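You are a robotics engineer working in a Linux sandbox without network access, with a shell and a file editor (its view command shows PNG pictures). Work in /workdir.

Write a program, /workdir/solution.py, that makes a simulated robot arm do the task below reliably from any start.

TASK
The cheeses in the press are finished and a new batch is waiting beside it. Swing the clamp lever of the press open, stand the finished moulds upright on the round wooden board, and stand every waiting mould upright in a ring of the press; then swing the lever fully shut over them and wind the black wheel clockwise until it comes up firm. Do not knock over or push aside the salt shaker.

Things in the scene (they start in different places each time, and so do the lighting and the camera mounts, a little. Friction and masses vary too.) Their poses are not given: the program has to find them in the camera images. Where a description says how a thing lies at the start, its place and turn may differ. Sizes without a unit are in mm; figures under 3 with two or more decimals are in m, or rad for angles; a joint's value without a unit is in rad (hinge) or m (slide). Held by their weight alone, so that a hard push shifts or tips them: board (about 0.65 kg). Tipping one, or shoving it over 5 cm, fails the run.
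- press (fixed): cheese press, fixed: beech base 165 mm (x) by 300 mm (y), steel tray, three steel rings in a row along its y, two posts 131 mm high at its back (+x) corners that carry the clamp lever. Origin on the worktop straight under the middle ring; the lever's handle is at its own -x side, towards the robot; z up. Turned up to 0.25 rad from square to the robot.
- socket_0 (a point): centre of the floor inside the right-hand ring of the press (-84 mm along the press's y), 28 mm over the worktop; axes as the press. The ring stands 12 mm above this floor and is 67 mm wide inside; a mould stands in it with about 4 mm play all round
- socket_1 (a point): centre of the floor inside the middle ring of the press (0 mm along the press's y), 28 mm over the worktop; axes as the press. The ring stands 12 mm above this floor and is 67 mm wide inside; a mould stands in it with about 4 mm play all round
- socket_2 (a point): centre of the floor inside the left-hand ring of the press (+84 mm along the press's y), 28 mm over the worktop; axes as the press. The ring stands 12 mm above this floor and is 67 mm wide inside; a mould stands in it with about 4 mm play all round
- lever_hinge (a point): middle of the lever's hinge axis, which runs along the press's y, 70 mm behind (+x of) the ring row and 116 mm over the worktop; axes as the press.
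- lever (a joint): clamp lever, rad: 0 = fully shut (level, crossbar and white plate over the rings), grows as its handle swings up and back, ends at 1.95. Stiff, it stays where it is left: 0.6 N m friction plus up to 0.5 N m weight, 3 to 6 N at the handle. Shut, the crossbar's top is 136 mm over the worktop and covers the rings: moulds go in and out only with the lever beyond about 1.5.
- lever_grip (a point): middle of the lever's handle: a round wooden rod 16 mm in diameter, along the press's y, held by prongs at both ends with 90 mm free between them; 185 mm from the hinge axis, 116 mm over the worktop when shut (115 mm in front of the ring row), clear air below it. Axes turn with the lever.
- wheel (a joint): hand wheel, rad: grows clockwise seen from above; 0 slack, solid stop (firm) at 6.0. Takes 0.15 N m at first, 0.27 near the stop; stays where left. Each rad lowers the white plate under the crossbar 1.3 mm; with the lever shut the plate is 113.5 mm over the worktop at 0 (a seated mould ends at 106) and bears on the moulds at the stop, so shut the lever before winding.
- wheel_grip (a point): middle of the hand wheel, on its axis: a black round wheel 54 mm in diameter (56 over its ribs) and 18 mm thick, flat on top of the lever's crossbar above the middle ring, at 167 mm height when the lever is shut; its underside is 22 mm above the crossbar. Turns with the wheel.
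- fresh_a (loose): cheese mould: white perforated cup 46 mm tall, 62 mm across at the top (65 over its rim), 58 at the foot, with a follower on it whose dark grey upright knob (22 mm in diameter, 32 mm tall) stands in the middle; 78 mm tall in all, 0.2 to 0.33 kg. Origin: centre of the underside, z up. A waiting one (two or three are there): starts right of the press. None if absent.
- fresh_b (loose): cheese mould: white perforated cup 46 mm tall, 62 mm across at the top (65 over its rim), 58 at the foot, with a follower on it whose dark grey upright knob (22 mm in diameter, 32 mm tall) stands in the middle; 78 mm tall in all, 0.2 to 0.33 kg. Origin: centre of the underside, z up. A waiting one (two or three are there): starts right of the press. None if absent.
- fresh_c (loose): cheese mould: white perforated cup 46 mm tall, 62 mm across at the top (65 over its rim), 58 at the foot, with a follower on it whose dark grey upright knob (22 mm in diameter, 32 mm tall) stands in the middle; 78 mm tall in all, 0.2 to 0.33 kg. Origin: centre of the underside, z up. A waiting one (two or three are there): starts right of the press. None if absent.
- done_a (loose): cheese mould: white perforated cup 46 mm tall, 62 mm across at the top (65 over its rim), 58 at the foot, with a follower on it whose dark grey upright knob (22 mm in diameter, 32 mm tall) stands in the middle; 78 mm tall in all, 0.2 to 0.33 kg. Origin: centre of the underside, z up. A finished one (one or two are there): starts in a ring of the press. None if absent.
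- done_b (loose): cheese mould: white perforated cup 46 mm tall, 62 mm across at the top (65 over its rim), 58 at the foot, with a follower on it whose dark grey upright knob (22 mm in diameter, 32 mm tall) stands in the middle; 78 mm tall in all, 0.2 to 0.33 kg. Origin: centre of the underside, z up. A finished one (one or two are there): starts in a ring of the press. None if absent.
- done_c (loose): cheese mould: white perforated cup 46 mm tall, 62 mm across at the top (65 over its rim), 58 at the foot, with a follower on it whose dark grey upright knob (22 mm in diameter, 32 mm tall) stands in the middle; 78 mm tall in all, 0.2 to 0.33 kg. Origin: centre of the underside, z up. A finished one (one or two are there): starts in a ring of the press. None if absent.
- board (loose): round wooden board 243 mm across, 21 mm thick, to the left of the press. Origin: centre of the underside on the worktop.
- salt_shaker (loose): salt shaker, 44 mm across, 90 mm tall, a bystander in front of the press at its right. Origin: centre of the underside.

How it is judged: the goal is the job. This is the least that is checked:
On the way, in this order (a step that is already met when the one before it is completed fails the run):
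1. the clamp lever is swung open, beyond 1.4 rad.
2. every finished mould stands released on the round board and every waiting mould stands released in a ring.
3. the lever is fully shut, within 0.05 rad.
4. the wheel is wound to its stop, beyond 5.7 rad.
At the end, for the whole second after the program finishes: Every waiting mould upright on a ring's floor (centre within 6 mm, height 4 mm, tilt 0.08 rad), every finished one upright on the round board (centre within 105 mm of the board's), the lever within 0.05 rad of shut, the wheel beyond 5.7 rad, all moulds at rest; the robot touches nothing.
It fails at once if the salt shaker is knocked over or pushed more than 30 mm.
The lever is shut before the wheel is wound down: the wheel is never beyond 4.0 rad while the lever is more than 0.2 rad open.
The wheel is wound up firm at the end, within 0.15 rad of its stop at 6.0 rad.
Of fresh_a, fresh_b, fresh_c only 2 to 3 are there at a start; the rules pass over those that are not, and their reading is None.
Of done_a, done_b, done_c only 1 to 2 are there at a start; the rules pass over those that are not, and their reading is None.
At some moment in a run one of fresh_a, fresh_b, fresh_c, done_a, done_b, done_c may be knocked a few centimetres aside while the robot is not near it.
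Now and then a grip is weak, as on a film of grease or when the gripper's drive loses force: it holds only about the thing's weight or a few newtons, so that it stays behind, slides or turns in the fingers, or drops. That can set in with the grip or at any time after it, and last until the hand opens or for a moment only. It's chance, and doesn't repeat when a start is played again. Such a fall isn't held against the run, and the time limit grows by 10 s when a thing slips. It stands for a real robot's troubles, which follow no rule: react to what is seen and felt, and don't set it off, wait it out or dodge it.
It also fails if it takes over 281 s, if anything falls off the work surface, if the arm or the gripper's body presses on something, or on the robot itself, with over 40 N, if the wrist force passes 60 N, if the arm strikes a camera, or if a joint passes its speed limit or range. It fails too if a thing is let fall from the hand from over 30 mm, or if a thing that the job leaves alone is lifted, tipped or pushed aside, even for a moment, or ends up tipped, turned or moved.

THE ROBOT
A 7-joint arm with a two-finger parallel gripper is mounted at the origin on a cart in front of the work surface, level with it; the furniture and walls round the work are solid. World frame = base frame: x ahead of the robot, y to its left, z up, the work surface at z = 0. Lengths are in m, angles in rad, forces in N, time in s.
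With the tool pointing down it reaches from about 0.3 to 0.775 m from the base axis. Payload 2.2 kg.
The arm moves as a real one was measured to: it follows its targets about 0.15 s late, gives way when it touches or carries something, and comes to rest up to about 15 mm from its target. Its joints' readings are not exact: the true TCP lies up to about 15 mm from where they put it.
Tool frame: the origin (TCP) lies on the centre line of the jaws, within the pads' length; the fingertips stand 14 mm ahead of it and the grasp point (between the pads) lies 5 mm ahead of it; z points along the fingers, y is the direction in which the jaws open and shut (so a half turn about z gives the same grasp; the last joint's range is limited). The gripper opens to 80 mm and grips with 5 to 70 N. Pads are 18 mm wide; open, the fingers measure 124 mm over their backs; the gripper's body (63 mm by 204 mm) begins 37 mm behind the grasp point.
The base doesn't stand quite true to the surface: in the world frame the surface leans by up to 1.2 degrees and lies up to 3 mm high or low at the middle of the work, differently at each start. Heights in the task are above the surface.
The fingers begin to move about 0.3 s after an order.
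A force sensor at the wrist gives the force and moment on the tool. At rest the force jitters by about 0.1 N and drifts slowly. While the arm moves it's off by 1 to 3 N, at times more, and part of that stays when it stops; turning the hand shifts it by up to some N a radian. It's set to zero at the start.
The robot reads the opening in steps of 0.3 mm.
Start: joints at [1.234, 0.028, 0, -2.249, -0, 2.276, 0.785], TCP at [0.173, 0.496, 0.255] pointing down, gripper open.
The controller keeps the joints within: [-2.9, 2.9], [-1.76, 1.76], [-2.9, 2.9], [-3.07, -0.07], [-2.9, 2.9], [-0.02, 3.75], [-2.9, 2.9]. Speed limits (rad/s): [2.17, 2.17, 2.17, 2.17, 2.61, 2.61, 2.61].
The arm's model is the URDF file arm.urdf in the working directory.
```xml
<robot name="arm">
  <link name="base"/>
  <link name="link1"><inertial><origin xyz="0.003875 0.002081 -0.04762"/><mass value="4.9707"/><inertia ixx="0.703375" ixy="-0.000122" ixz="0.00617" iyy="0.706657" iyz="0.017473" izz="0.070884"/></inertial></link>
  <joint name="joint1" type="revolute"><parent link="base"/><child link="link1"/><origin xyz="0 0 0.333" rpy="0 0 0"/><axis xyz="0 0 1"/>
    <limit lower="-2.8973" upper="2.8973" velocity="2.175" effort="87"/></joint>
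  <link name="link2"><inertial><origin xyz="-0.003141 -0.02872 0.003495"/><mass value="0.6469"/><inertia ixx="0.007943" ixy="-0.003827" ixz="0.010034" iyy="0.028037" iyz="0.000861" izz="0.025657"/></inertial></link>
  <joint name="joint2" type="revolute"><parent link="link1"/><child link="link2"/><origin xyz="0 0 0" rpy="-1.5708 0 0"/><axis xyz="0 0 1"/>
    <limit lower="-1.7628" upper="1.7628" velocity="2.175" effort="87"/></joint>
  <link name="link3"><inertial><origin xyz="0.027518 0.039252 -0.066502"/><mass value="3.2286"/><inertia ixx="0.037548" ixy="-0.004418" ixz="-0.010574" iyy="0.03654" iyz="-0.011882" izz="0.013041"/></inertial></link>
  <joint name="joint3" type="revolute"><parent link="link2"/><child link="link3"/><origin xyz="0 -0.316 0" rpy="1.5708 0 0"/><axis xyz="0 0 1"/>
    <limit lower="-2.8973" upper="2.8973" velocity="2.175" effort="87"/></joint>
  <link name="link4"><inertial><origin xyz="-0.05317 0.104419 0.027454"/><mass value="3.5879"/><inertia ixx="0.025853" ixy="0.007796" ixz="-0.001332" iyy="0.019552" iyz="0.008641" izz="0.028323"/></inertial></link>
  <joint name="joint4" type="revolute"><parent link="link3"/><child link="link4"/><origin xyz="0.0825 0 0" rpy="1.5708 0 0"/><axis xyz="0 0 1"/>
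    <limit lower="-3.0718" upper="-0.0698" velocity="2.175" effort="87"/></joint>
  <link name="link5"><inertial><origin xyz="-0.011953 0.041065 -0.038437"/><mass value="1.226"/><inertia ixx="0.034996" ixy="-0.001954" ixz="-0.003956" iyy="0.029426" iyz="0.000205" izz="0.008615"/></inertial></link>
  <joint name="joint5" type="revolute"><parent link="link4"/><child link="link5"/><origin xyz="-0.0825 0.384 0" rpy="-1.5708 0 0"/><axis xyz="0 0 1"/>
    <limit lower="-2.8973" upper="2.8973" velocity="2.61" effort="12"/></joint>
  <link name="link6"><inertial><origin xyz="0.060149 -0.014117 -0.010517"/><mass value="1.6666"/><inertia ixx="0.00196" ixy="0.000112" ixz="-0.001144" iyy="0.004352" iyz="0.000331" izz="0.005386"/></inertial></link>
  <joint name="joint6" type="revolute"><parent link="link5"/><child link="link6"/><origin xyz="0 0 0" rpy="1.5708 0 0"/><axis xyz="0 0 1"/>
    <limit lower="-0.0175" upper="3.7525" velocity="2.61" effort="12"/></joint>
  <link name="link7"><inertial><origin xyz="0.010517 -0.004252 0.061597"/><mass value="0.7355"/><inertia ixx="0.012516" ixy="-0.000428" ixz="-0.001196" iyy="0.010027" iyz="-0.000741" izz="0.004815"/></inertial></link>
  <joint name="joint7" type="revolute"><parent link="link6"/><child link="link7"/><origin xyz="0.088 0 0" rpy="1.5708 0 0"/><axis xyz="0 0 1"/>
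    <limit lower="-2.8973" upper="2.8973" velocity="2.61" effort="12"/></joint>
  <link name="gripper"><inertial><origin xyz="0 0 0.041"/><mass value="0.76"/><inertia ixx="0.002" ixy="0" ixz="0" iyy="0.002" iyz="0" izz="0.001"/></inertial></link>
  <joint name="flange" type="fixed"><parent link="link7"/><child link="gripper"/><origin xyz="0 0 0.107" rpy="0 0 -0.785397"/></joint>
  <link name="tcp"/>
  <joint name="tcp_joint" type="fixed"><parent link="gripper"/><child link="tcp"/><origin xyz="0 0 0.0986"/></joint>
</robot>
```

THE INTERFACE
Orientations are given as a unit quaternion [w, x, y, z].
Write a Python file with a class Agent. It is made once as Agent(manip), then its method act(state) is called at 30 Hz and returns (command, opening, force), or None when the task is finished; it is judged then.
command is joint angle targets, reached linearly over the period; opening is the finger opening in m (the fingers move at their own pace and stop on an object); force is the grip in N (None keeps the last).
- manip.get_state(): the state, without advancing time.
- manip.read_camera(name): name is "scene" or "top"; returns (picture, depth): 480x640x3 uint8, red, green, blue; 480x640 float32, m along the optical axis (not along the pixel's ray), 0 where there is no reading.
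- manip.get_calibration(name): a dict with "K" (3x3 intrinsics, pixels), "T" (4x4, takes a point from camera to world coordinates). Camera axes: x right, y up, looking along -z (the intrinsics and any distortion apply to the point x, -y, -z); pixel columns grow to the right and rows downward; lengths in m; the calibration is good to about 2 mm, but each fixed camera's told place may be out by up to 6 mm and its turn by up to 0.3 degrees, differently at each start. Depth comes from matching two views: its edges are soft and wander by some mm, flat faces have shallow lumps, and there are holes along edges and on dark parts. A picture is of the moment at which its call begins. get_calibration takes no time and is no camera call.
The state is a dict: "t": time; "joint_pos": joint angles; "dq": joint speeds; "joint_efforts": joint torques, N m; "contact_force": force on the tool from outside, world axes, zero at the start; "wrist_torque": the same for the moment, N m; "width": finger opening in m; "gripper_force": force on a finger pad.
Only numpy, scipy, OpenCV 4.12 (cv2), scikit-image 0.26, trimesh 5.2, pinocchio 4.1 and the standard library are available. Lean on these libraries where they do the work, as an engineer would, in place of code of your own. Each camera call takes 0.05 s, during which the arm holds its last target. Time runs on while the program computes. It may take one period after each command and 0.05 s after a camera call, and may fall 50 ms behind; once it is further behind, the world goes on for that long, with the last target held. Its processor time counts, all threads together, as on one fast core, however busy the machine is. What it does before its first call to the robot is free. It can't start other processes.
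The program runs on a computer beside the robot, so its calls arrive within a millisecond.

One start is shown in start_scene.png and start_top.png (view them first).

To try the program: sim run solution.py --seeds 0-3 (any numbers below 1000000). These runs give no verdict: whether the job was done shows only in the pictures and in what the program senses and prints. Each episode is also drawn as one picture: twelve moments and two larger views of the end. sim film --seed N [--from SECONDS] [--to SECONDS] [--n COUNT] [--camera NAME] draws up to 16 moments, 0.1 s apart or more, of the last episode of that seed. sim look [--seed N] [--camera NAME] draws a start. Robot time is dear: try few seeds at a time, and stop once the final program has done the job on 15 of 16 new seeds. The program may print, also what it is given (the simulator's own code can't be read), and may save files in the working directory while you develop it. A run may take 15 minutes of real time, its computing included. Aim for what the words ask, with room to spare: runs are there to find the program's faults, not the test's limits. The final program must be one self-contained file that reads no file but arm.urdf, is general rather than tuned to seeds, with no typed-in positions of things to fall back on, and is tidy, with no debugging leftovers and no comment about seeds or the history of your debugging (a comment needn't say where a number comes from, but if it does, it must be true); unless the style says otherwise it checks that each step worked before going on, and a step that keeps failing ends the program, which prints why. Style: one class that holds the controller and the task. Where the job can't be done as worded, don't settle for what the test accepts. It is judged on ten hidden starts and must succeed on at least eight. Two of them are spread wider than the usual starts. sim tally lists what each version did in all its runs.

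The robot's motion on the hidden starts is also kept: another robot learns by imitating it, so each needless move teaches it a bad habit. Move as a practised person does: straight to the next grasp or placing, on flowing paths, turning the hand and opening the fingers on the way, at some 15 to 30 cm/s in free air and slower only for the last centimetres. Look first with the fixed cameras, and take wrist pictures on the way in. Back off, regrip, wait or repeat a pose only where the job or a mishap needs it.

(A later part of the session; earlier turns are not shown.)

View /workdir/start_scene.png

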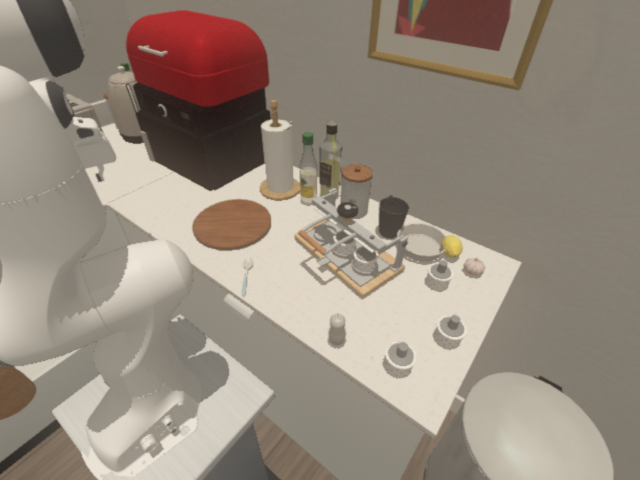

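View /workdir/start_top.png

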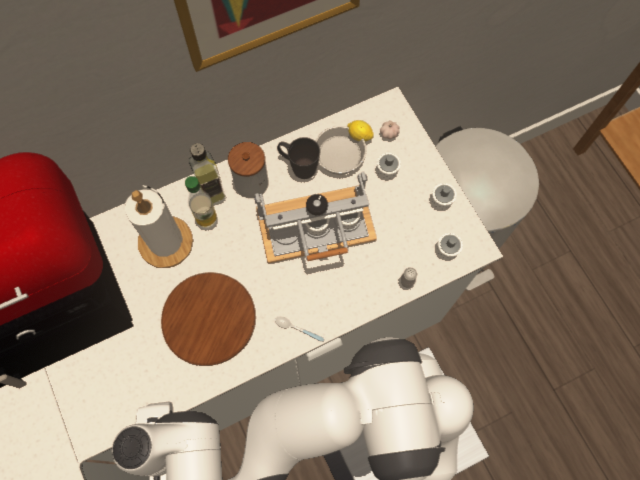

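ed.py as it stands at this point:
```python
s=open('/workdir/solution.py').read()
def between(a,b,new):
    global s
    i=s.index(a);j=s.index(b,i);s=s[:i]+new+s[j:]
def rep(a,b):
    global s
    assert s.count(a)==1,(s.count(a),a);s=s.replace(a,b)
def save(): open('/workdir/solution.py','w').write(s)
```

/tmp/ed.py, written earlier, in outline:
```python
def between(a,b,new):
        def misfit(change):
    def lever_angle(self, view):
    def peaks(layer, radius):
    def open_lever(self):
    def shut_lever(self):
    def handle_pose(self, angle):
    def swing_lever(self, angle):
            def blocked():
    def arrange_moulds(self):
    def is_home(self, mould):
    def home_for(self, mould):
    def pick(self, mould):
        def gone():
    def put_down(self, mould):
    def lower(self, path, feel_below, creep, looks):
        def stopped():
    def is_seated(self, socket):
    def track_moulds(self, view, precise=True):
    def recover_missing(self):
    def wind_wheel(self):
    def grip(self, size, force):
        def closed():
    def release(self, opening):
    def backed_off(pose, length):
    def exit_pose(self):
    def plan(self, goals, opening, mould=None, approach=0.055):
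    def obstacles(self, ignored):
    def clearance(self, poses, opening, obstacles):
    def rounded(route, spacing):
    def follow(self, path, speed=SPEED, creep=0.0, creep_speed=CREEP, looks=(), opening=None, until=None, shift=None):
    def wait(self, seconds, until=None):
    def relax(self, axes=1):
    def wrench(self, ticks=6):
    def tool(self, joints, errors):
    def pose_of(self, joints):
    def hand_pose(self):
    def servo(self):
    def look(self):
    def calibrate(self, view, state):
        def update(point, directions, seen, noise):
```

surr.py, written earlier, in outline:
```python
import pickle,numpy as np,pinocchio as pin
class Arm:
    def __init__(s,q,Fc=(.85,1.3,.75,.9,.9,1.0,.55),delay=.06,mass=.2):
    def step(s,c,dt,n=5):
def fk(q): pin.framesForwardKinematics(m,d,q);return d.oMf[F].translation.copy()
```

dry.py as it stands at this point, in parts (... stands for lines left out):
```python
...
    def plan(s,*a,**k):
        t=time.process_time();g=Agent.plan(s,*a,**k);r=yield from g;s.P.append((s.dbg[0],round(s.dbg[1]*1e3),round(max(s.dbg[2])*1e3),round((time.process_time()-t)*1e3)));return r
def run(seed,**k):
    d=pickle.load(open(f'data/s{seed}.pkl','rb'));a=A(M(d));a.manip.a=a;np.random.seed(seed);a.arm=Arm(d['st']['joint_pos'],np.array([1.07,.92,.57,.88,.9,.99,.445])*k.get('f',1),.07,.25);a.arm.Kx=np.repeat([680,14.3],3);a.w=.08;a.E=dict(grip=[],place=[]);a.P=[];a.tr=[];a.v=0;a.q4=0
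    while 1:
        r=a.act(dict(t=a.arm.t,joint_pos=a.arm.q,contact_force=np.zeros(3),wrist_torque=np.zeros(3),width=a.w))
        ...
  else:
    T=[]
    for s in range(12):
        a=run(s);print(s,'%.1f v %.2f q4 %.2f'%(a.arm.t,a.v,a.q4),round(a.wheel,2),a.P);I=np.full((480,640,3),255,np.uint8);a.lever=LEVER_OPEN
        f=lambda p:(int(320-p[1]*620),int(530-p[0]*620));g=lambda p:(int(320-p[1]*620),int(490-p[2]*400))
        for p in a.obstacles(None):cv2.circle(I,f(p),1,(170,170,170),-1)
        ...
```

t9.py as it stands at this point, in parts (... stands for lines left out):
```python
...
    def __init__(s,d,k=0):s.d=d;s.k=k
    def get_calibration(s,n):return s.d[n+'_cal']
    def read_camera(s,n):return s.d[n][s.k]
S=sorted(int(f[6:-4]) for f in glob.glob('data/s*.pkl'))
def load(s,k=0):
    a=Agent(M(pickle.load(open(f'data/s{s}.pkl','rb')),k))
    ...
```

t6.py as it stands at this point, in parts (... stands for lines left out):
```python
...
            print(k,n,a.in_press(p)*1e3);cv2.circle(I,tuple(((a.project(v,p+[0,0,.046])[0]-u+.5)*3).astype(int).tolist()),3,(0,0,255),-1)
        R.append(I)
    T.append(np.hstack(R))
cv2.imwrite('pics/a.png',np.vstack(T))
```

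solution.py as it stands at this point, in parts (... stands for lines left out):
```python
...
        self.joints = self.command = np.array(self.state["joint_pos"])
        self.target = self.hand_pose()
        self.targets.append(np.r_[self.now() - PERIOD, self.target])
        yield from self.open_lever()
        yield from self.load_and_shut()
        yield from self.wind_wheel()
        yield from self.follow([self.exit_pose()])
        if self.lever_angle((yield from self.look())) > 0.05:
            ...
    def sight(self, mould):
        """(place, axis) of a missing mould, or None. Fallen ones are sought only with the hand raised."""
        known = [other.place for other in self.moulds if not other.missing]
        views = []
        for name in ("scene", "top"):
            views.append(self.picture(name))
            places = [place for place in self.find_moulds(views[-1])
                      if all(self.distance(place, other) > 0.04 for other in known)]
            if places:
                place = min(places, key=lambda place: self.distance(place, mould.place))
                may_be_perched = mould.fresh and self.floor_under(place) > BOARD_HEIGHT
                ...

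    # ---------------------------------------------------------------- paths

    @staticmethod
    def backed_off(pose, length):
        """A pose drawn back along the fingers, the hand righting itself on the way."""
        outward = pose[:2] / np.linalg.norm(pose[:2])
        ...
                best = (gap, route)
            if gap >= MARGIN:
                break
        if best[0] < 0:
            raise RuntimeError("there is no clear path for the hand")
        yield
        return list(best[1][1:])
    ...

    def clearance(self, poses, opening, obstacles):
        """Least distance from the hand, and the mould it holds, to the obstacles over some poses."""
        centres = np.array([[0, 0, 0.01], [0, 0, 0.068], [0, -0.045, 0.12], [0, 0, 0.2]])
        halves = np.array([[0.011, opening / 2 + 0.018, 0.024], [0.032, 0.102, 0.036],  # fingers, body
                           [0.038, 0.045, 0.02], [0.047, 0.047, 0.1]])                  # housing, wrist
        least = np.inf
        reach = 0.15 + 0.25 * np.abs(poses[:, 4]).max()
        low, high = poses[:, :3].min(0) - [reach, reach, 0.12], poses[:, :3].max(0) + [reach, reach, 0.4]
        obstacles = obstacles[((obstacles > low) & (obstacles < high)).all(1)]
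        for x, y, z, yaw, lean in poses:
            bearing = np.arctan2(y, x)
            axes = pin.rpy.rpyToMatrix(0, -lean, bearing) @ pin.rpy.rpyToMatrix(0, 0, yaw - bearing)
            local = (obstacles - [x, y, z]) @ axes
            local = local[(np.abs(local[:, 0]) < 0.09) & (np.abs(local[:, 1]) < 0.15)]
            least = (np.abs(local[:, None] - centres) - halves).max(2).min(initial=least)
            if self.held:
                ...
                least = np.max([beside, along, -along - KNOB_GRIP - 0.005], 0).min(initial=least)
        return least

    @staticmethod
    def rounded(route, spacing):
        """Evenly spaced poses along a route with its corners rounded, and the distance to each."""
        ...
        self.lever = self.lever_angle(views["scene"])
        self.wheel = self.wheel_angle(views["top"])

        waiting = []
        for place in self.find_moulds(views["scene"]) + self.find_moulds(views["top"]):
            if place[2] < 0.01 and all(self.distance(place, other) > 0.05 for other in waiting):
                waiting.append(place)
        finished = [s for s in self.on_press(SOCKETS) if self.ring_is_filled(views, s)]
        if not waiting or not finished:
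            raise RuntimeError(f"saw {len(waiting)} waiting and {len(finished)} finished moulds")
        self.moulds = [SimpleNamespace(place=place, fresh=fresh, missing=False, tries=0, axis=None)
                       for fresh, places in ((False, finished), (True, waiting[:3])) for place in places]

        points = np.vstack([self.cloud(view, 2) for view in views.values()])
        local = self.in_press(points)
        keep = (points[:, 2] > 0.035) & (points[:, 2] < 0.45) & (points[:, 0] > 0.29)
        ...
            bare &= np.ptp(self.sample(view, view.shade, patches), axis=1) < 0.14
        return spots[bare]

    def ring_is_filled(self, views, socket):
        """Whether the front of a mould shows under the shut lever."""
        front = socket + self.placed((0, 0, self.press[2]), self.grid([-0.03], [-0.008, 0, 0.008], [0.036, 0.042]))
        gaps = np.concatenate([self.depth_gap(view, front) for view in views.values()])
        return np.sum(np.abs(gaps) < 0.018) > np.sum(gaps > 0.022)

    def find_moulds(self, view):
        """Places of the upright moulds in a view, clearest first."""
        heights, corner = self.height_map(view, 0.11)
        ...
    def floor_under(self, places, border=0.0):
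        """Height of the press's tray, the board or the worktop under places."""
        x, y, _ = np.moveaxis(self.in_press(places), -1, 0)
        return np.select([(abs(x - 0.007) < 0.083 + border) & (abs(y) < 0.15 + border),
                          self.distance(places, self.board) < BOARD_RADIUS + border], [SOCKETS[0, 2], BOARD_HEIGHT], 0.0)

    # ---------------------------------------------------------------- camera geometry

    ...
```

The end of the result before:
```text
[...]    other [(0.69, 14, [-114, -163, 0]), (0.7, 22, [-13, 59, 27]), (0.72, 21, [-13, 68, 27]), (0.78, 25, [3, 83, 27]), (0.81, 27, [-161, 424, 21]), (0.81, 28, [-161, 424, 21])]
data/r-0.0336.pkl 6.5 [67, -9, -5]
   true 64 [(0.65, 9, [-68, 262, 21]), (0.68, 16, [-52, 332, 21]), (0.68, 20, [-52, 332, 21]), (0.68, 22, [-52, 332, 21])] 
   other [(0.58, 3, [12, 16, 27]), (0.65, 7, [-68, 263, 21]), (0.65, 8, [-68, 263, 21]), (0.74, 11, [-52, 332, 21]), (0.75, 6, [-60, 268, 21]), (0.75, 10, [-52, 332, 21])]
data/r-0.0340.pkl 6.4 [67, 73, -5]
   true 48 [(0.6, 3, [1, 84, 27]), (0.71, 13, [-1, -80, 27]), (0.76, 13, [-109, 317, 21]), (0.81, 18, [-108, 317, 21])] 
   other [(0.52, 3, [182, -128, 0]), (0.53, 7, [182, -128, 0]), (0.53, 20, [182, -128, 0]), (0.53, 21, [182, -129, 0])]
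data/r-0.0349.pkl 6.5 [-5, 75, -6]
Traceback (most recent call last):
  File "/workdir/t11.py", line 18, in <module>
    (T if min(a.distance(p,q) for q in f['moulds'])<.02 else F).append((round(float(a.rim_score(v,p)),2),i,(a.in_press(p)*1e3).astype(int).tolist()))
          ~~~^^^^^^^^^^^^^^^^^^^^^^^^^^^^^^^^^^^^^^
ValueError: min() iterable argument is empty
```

```bash
cd /workdir && export OMP_NUM_THREADS=1 OPENBLAS_NUM_THREADS=1; cat > /tmp/e.py <<'EOF'
import sys; sys.path.insert(0,'/workdir')
from ed import *
between("        waiting = []\n","        points = np.vstack([self.cloud(view, 2)","""        waiting = []
        for view in (views["scene"], views["top"]):
            waiting += [place for place in self.find_moulds(view)
                        if place[2] < 0.01 and self.rim_score(view, place) > 0.75
                        and all(self.distance(place, other) > 0.05 for other in waiting)]
        if len(waiting) < 2:
            raise RuntimeError("cannot find the waiting moulds")
        self.add_moulds(waiting[:3], fresh=True)

""")
rep("""    @staticmethod
    def levelling(""","""    def add_moulds(self, places, fresh):
        self.moulds += [SimpleNamespace(place=place, fresh=fresh, missing=False, tries=0, axis=None)
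                        for place in places]

    @staticmethod
    def levelling(""")
between("    def ring_is_filled","    def find_moulds",'''    def filled_rings(self, view):
        """The sockets of the open press over which a follower is seen."""
        follower = self.circle(0.018, 24) + RIM_HEIGHT * UP
        filled = [socket for socket in self.on_press(SOCKETS)
                  if abs(np.nanmedian(self.depth_gap(view, socket + follower))) < 0.03]
        if not filled:
            raise RuntimeError("cannot find the finished moulds")
        return filled

''')
rep("""        yield from self.open_lever()
""","""        yield from self.open_lever()
        self.add_moulds(self.filled_rings(self.picture("scene")), fresh=False)
""")
rep("""        views = []
        for name in ("scene", "top"):""","""        surroundings, views = KDTree(self.clutter), []
        for name in ("scene", "top"):""")
rep("""                      if all(self.distance(place, other) > 0.04 for other in known)]""","""                      if all(self.distance(place, other) > 0.04 for other in known)
                      and surroundings.query(place + RIM_HEIGHT * UP)[0] > 0.02]""")
between("        centres = np.array([[0, 0, 0.01]","        least = np.inf","""        centres = np.array([[0, 0, 0.01], [0, 0, 0.068], [0, -0.045, 0.12], [0, 0, 0.2]])
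        halves = np.array([[0.011, opening / 2 + 0.018, 0.024], [0.032, 0.102, 0.036],  # fingers, body
                           [0.038, 0.045, 0.02], [0.047, 0.047, 0.1]])                  # housing, wrist
        forearm_centre, forearm_half = [-0.088, 0.038, 0.206], [0.045, 0.088, 0.05]     # does not turn with the hand
""")
rep("""            axes = pin.rpy.rpyToMatrix(0, -lean, bearing) @ pin.rpy.rpyToMatrix(0, 0, yaw - bearing)
            local = (obstacles - [x, y, z]) @ axes
""","""            local = (obstacles - [x, y, z]) @ pin.rpy.rpyToMatrix(0, -lean, bearing)
            least = (np.abs(local[local[:, 2] > 0.11] - forearm_centre) - forearm_half).max(1).min(initial=least)
            local = local @ pin.rpy.rpyToMatrix(0, 0, yaw - bearing)
""")
rep("reach = 0.15 + 0.25","reach = 0.19 + 0.25")
rep("""        return np.select([(abs(x - 0.007) < 0.083 + border) & (abs(y) < 0.15 + border),
                          self.distance(places, self.board) < BOARD_RADIUS + border], [SOCKETS[0, 2], BOARD_HEIGHT], 0.0)
""","""        on_tray = (abs(x - 0.007) < 0.083 + border) & (abs(y) < 0.15 + border)
        on_board = self.distance(places, self.board) < BOARD_RADIUS + border
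        return np.select([on_tray, on_board], [SOCKETS[0, 2], BOARD_HEIGHT], 0.0)
""")
save()
EOF
cp solution.py old/sol_b.py; python /tmp/e.py; python -m pyflakes solution.py
cat > dry2.py <<'EOF'
import sys,pickle,time,glob,numpy as np,cv2
src=open('solution.py').read().replace("        if best[0] < 0:\n","        self.dbg=(best[0],max(room),best[1])\n        if best[0] < 0:\n")
exec(src)
sys.path.insert(0,'old');import sol_b
from surr import Arm
np.set_printoptions(linewidth=220,suppress=True,precision=1,floatmode='fixed')
class M:
    def __init__(s,d):s.d=d
    def get_state(s):return dict(t=s.a.arm.t)
    def get_calibration(s,n):return s.d[n+'_cal']
    def read_camera(s,n):return s.d[n][0]
class A(Agent):
    def look(s):
        s.arm.step(s.command,.05);yield
    def track_moulds(s,*a,**k):pass
    def filled_rings(s,v):return [x for x in s.on_press(SOCKETS) if sol_b.Agent.ring_is_filled(s,{n:s.picture(n) for n in('top','scene')},x)]
    def lever_angle(s,v): return Agent.lever_angle(s,v) if v else (1.68 if s.target[2]>.27 else 0)
    def grip(s,size,f):
        yield from s.wait(.55);s.w=size;return True
    def release(s,o):
        s.arm.load=0;yield from s.wait(.4);s.w=o;s.touching=False
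    def lower(s,path,seated,slow,looks=(),speed=SPEED):
        s.arm.load=.26
        yield from s.follow([*path,seated],creep=slow,looks=looks);yield from s.wait(.4);return np.zeros(6)
    def is_seated(s,x):return True
    def wind_wheel(s):yield
    def plan(s,*a,**k):
        t=time.process_time();g=Agent.plan(s,*a,**k);r=yield from g;s.P.append('%d/%d/z%d/%dms'%(min(s.dbg[0],.03)*1e3,s.dbg[1]*1e3,s.dbg[2][:,2].max()*100,(time.process_time()-t)*1e3));return r
def run(seed,**k):
    d=pickle.load(open(f'data/s{seed}.pkl','rb'));a=A(M(d));a.manip.a=a;np.random.seed(seed);a.arm=Arm(d['st']['joint_pos'],np.array([1.07,.92,.57,.88,.9,.99,.445])*k.get('f',1),.07,.25);a.arm.Kx=np.repeat([680,14.3],3);a.w=.08;a.P=[];a.tr=[];a.v=0;a.q4=0
    while 1:
        r=a.act(dict(t=a.arm.t,joint_pos=a.arm.q,contact_force=np.zeros(3),wrist_torque=np.zeros(3),width=a.w))
        if r is None:return a
        a.arm.step(r[0],1/30,3);a.tr.append(np.r_[a.target,a.held is not None]);a.v=max(a.v,(abs(a.arm.v)/a.model.velocityLimit).max());a.q4=min(a.q4,a.arm.q[3])
T=[]
for s in sorted(int(f[6:-4]) for f in glob.glob('data/s*.pkl')):
    a=run(s);print(s,sum(m.fresh for m in a.moulds),'%.1f v %.2f q4 %.2f'%(a.arm.t,a.v,a.q4),*a.P);I=np.full((480,640,3),255,np.uint8);a.lever=1.68
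    f=lambda p:(int(320-p[1]*620),int(530-p[0]*620));g=lambda p:(int(320-p[1]*620),int(490-p[2]*400))
    for p in a.obstacles(None):cv2.circle(I,f(p),1,(170,170,170),-1)
    for p,q in zip(a.tr,a.tr[1:]):
        for h in(f,g):cv2.line(I,h(p),h(q),(0,0,255) if p[5] else(255,0,0),1,cv2.LINE_AA)
    cv2.putText(I,str(s),(5,25),0,1,(0,0,0),2);T.append(I)
T=T[-12:]
cv2.imwrite('pics/a.png',np.vstack([np.hstack(T[i:i+3]) for i in range(0,12,3)]))
EOF
python dry2.py
```

View /workdir/pics/a.png

```text
Done: moulds changed, lever shut, wheel firm.
0 3 48.9 v 0.63 q4 -2.84 22/-10/z22/20ms 17/9/z35/36ms 30/16/z14/11ms 26/16/z15/11ms 30/14/z14/8ms 16/16/z25/91ms 23/-2/z16/38ms 23/16/z14/11ms 22/-2/z15/9ms 21/16/z14/25ms 27/-2/z15/19ms 21/-10/z35/18ms
Done: moulds changed, lever shut, wheel firm.
1 2 41.0 v 0.62 q4 -2.82 22/-10/z23/19ms 17/16/z35/44ms 30/16/z14/22ms 26/16/z15/20ms 30/14/z14/23ms 23/16/z13/11ms 21/-3/z15/19ms 22/16/z14/26ms 29/-2/z15/19ms 21/-10/z35/39ms
Done: moulds changed, lever shut, wheel firm.
2 2 36.8 v 0.57 q4 -2.84 22/-10/z23/19ms 20/16/z35/33ms 30/16/z14/24ms 19/16/z25/243ms 18/-2/z16/58ms 23/16/z14/18ms 28/-2/z15/10ms 21/-10/z35/17ms
Done: moulds changed, lever shut, wheel firm.
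3 2 35.1 v 0.62 q4 -2.90 24/-10/z25/16ms 17/16/z35/27ms 30/16/z14/18ms 20/16/z14/14ms 25/-2/z16/44ms 22/16/z14/19ms 26/-2/z15/16ms 21/-11/z35/31ms
Done: moulds changed, lever shut, wheel firm.
4 2 41.8 v 0.63 q4 -2.82 22/-10/z23/9ms 17/16/z35/20ms 30/16/z14/12ms 25/16/z15/19ms 30/14/z14/9ms 16/16/z13/12ms 22/-2/z16/31ms 22/16/z14/12ms 25/-2/z15/18ms 21/-11/z35/32ms
Done: moulds changed, lever shut, wheel firm.
5 2 42.4 v 0.60 q4 -2.77 22/-10/z24/8ms 17/8/z35/20ms 30/16/z14/11ms 25/16/z15/10ms 30/14/z14/10ms 23/16/z13/12ms 15/-2/z15/31ms 23/16/z14/11ms 29/-2/z15/10ms 21/-11/z35/17ms
Done: moulds changed, lever shut, wheel firm.
6 3 48.2 v 0.60 q4 -2.81 23/-10/z23/8ms 17/8/z35/20ms 30/16/z14/11ms 25/16/z15/12ms 30/14/z14/16ms 23/16/z13/25ms 25/-2/z16/36ms 20/16/z14/33ms 16/-2/z15/25ms 22/16/z14/14ms 29/-2/z15/16ms 21/-10/z35/25ms
Done: moulds changed, lever shut, wheel firm.
7 3 48.8 v 0.63 q4 -2.78 22/-10/z24/10ms 17/16/z35/38ms 30/16/z14/12ms 26/16/z15/13ms 30/14/z14/11ms 23/16/z13/26ms 16/-2/z15/26ms 20/16/z14/38ms 16/-2/z15/38ms 22/16/z14/27ms 29/-2/z15/10ms 21/-10/z35/31ms
Done: moulds changed, lever shut, wheel firm.
8 2 41.3 v 0.62 q4 -2.82 23/-10/z24/18ms 17/8/z35/41ms 30/16/z14/13ms 26/16/z15/11ms 30/14/z14/11ms 23/16/z13/28ms 23/-2/z15/10ms 22/16/z14/12ms 29/-2/z15/23ms 21/-10/z35/21ms
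Done: moulds changed, lever shut, wheel firm.
9 2 36.2 v 0.56 q4 -2.84 22/-10/z23/25ms 20/16/z35/21ms 30/16/z14/14ms 20/16/z14/14ms 24/-2/z20/30ms 22/16/z14/13ms 28/-2/z15/11ms 21/-10/z35/21ms
Done: moulds changed, lever shut, wheel firm.
10 3 48.6 v 0.63 q4 -2.78 22/-10/z23/9ms 17/16/z35/21ms 28/6/z14/12ms 25/16/z15/25ms 27/-2/z14/27ms 23/16/z13/29ms 30/-2/z16/48ms 22/16/z14/12ms 21/-2/z15/25ms 22/16/z14/24ms 30/-2/z15/16ms 21/-10/z35/21ms
Done: moulds changed, lever shut, wheel firm.
11 3 43.4 v 0.57 q4 -2.84 22/-9/z25/9ms 20/16/z35/20ms 30/16/z14/28ms 23/16/z25/137ms 22/-3/z16/42ms 23/16/z14/13ms 22/-3/z15/11ms 22/16/z14/13ms 28/-2/z15/10ms 21/-10/z35/18ms
Done: moulds changed, lever shut, wheel firm.
21 2 34.8 v 0.63 q4 -2.79 22/-9/z23/20ms 17/16/z35/47ms 30/16/z14/27ms 19/16/z14/12ms 30/-2/z16/38ms 16/16/z14/12ms 19/-2/z15/10ms 21/-10/z35/17ms
Done: moulds changed, lever shut, wheel firm.
30 3 41.5 v 0.63 q4 -2.86 24/-10/z25/10ms 17/16/z35/21ms 30/16/z14/10ms 24/16/z14/13ms 30/-3/z16/17ms 22/16/z14/12ms 16/-2/z15/17ms 22/16/z14/12ms 30/-2/z15/12ms 21/-10/z35/21ms
Done: moulds changed, lever shut, wheel firm.
31 3 41.3 v 0.60 q4 -2.83 24/-10/z24/10ms 17/16/z35/20ms 30/16/z14/13ms 25/16/z14/15ms 16/-2/z15/12ms 21/16/z14/13ms 21/-3/z15/12ms 21/16/z14/13ms 28/-2/z15/11ms 21/-10/z35/20ms
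Done: moulds changed, lever shut, wheel firm.
32 2 42.2 v 0.64 q4 -2.86 22/-10/z24/10ms 17/16/z35/21ms 30/16/z14/12ms 26/16/z15/11ms 30/14/z14/10ms 19/16/z16/62ms 16/-3/z16/31ms 23/16/z14/14ms 27/-2/z15/11ms 21/-10/z35/20ms
Done: moulds changed, lever shut, wheel firm.
33 2 41.2 v 0.63 q4 -2.81 23/-10/z24/8ms 17/8/z35/20ms 30/16/z14/13ms 26/16/z15/11ms 30/14/z14/9ms 23/16/z13/20ms 16/-2/z15/20ms 22/16/z14/12ms 30/-2/z15/9ms 21/-10/z35/19ms
Done: moulds changed, lever shut, wheel firm.
34 2 34.3 v 0.62 q4 -2.84 23/-10/z24/9ms 17/16/z35/20ms 30/16/z14/10ms 21/16/z14/13ms 18/-2/z16/20ms 22/16/z14/22ms 30/-2/z15/23ms 21/-10/z35/34ms
Done: moulds changed, lever shut, wheel firm.
35 3 41.8 v 0.58 q4 -2.86 22/-10/z24/9ms 17/16/z35/44ms 30/16/z14/11ms 20/16/z14/12ms 24/-2/z20/65ms 22/16/z14/26ms 25/-2/z15/21ms 21/16/z14/23ms 26/-2/z15/21ms 21/-11/z35/21ms
Done: moulds changed, lever shut, wheel firm.
36 3 42.3 v 0.60 q4 -2.86 23/-10/z23/15ms 17/16/z35/22ms 30/16/z14/25ms 24/16/z14/33ms 26/-2/z16/54ms 20/16/z14/37ms 28/-2/z16/66ms 22/16/z14/23ms 30/-2/z15/23ms 21/-11/z35/35ms
Done: moulds changed, lever shut, wheel firm.
37 3 41.6 v 0.55 q4 -2.79 24/-10/z26/19ms 20/16/z35/19ms 30/16/z14/12ms 24/16/z14/12ms 18/-3/z15/10ms 22/16/z14/11ms 22/-3/z15/10ms 22/16/z14/11ms 28/-3/z15/20ms 21/-11/z35/39ms
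Done: moulds changed, lever shut, wheel firm.
38 2 41.6 v 0.59 q4 -2.85 23/-10/z26/16ms 17/8/z35/34ms 30/16/z14/19ms 26/16/z15/12ms 30/14/z14/13ms 23/16/z13/12ms 17/-3/z15/11ms 22/16/z14/12ms 27/-2/z15/9ms 21/-10/z35/39ms
Done: moulds changed, lever shut, wheel firm.
39 2 35.4 v 0.63 q4 -2.80 23/-10/z24/17ms 17/16/z35/36ms 30/16/z14/20ms 21/16/z16/110ms 22/-2/z16/73ms 23/16/z14/24ms 28/-2/z15/19ms 21/-11/z35/36ms
Done: moulds changed, lever shut, wheel firm.
40 3 42.5 v 0.61 q4 -2.75 22/-9/z23/21ms 17/16/z35/50ms 30/16/z14/26ms 24/16/z14/28ms 19/-2/z15/20ms 20/16/z14/37ms 30/-2/z16/65ms 22/16/z14/25ms 29/-2/z15/13ms 21/-11/z35/21ms
Done: moulds changed, lever shut, wheel firm.
41 3 47.1 v 0.62 q4 -2.79 23/-10/z25/9ms 17/8/z35/41ms 30/16/z14/10ms 26/16/z15/11ms 30/14/z14/11ms 23/16/z13/11ms 24/-3/z15/11ms 22/16/z14/13ms 22/-2/z15/12ms 23/16/z14/11ms 30/-2/z15/11ms 21/-10/z35/20ms
Done: moulds changed, lever shut, wheel firm.
42 2 41.8 v 0.62 q4 -2.81 23/-10/z23/8ms 17/16/z35/38ms 30/16/z14/25ms 25/16/z15/24ms 30/14/z14/12ms 23/16/z13/19ms 20/-2/z15/11ms 22/16/z14/11ms 28/-2/z15/9ms 21/-10/z35/20ms
Done: moulds changed, lever shut, wheel firm.
43 2 35.0 v 0.56 q4 -2.85 21/-10/z23/10ms 20/16/z35/20ms 30/16/z14/14ms 24/16/z14/15ms 25/-2/z15/12ms 22/16/z14/11ms 28/-2/z15/10ms 21/-10/z35/19ms
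Done: moulds changed, lever shut, wheel firm.
44 3 40.8 v 0.62 q4 -2.89 21/-10/z25/9ms 17/16/z35/21ms 28/16/z14/11ms 24/16/z14/13ms 22/-3/z15/10ms 22/16/z14/13ms 21/-3/z15/20ms 21/16/z14/19ms 27/-2/z15/10ms 21/-10/z35/19ms
Done: moulds changed, lever shut, wheel firm.
45 2 35.2 v 0.62 q4 -2.87 22/-10/z23/8ms 17/16/z35/21ms 30/16/z14/11ms 21/16/z14/13ms 25/-2/z15/11ms 23/16/z14/11ms 29/-2/z15/10ms 21/-10/z35/20ms
Done: moulds changed, lever shut, wheel firm.
46 3 47.5 v 0.59 q4 -2.83 23/-10/z25/9ms 17/8/z35/25ms 30/16/z14/13ms 25/16/z15/11ms 30/14/z14/13ms 23/16/z13/12ms 19/-3/z15/9ms 21/16/z14/11ms 21/-3/z15/9ms 21/16/z14/10ms 24/-2/z15/9ms 21/-11/z35/18ms
Done: moulds changed, lever shut, wheel firm.
47 3 48.5 v 0.61 q4 -2.76 22/-9/z24/10ms 17/9/z35/21ms 30/16/z14/11ms 26/16/z15/12ms 30/14/z14/10ms 23/16/z13/13ms 16/-3/z15/13ms 22/16/z14/11ms 23/-3/z15/11ms 19/16/z14/14ms 21/-2/z15/15ms 22/-10/z35/20ms
Done: moulds changed, lever shut, wheel firm.
48 3 47.8 v 0.59 q4 -2.84 23/-10/z25/8ms 17/8/z35/20ms 30/16/z14/12ms 26/16/z15/12ms 30/14/z14/12ms 21/16/z13/19ms 18/-3/z16/19ms 22/16/z14/11ms 21/-3/z15/10ms 21/16/z14/11ms 20/-2/z15/10ms 21/-10/z35/19ms
Done: moulds changed, lever shut, wheel firm.
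49 2 36.0 v 0.57 q4 -2.84 23/-10/z23/9ms 20/16/z35/20ms 30/16/z14/13ms 24/16/z14/16ms 16/-2/z15/12ms 23/16/z14/11ms 29/-2/z15/10ms 21/-10/z35/19ms
Done: moulds changed, lever shut, wheel firm.
50 3 42.3 v 0.55 q4 -2.79 21/-10/z24/9ms 20/16/z35/21ms 30/16/z14/13ms 19/16/z14/14ms 19/-2/z15/10ms 21/16/z14/11ms 21/-3/z15/11ms 22/16/z14/13ms 30/-2/z15/11ms 21/-10/z35/22ms
Done: moulds changed, lever shut, wheel firm.
51 2 40.4 v 0.63 q4 -2.79 23/-10/z25/8ms 17/8/z35/44ms 30/16/z14/13ms 25/16/z15/11ms 30/14/z14/9ms 23/16/z13/11ms 20/-3/z15/9ms 20/16/z14/11ms 23/-2/z15/9ms 21/-10/z35/18ms
Done: moulds changed, lever shut, wheel firm.
52 2 42.0 v 0.64 q4 -2.79 21/-9/z24/10ms 17/16/z35/23ms 30/16/z14/11ms 26/16/z15/11ms 30/14/z14/10ms 20/16/z13/11ms 18/-2/z15/11ms 20/16/z14/17ms 21/-2/z15/13ms 21/-10/z35/18ms
Done: moulds changed, lever shut, wheel firm.
53 2 35.9 v 0.58 q4 -2.86 22/-10/z24/9ms 20/16/z35/19ms 29/16/z14/12ms 24/16/z14/14ms 26/-2/z15/10ms 22/16/z14/12ms 30/-2/z15/10ms 21/-10/z35/18ms
```

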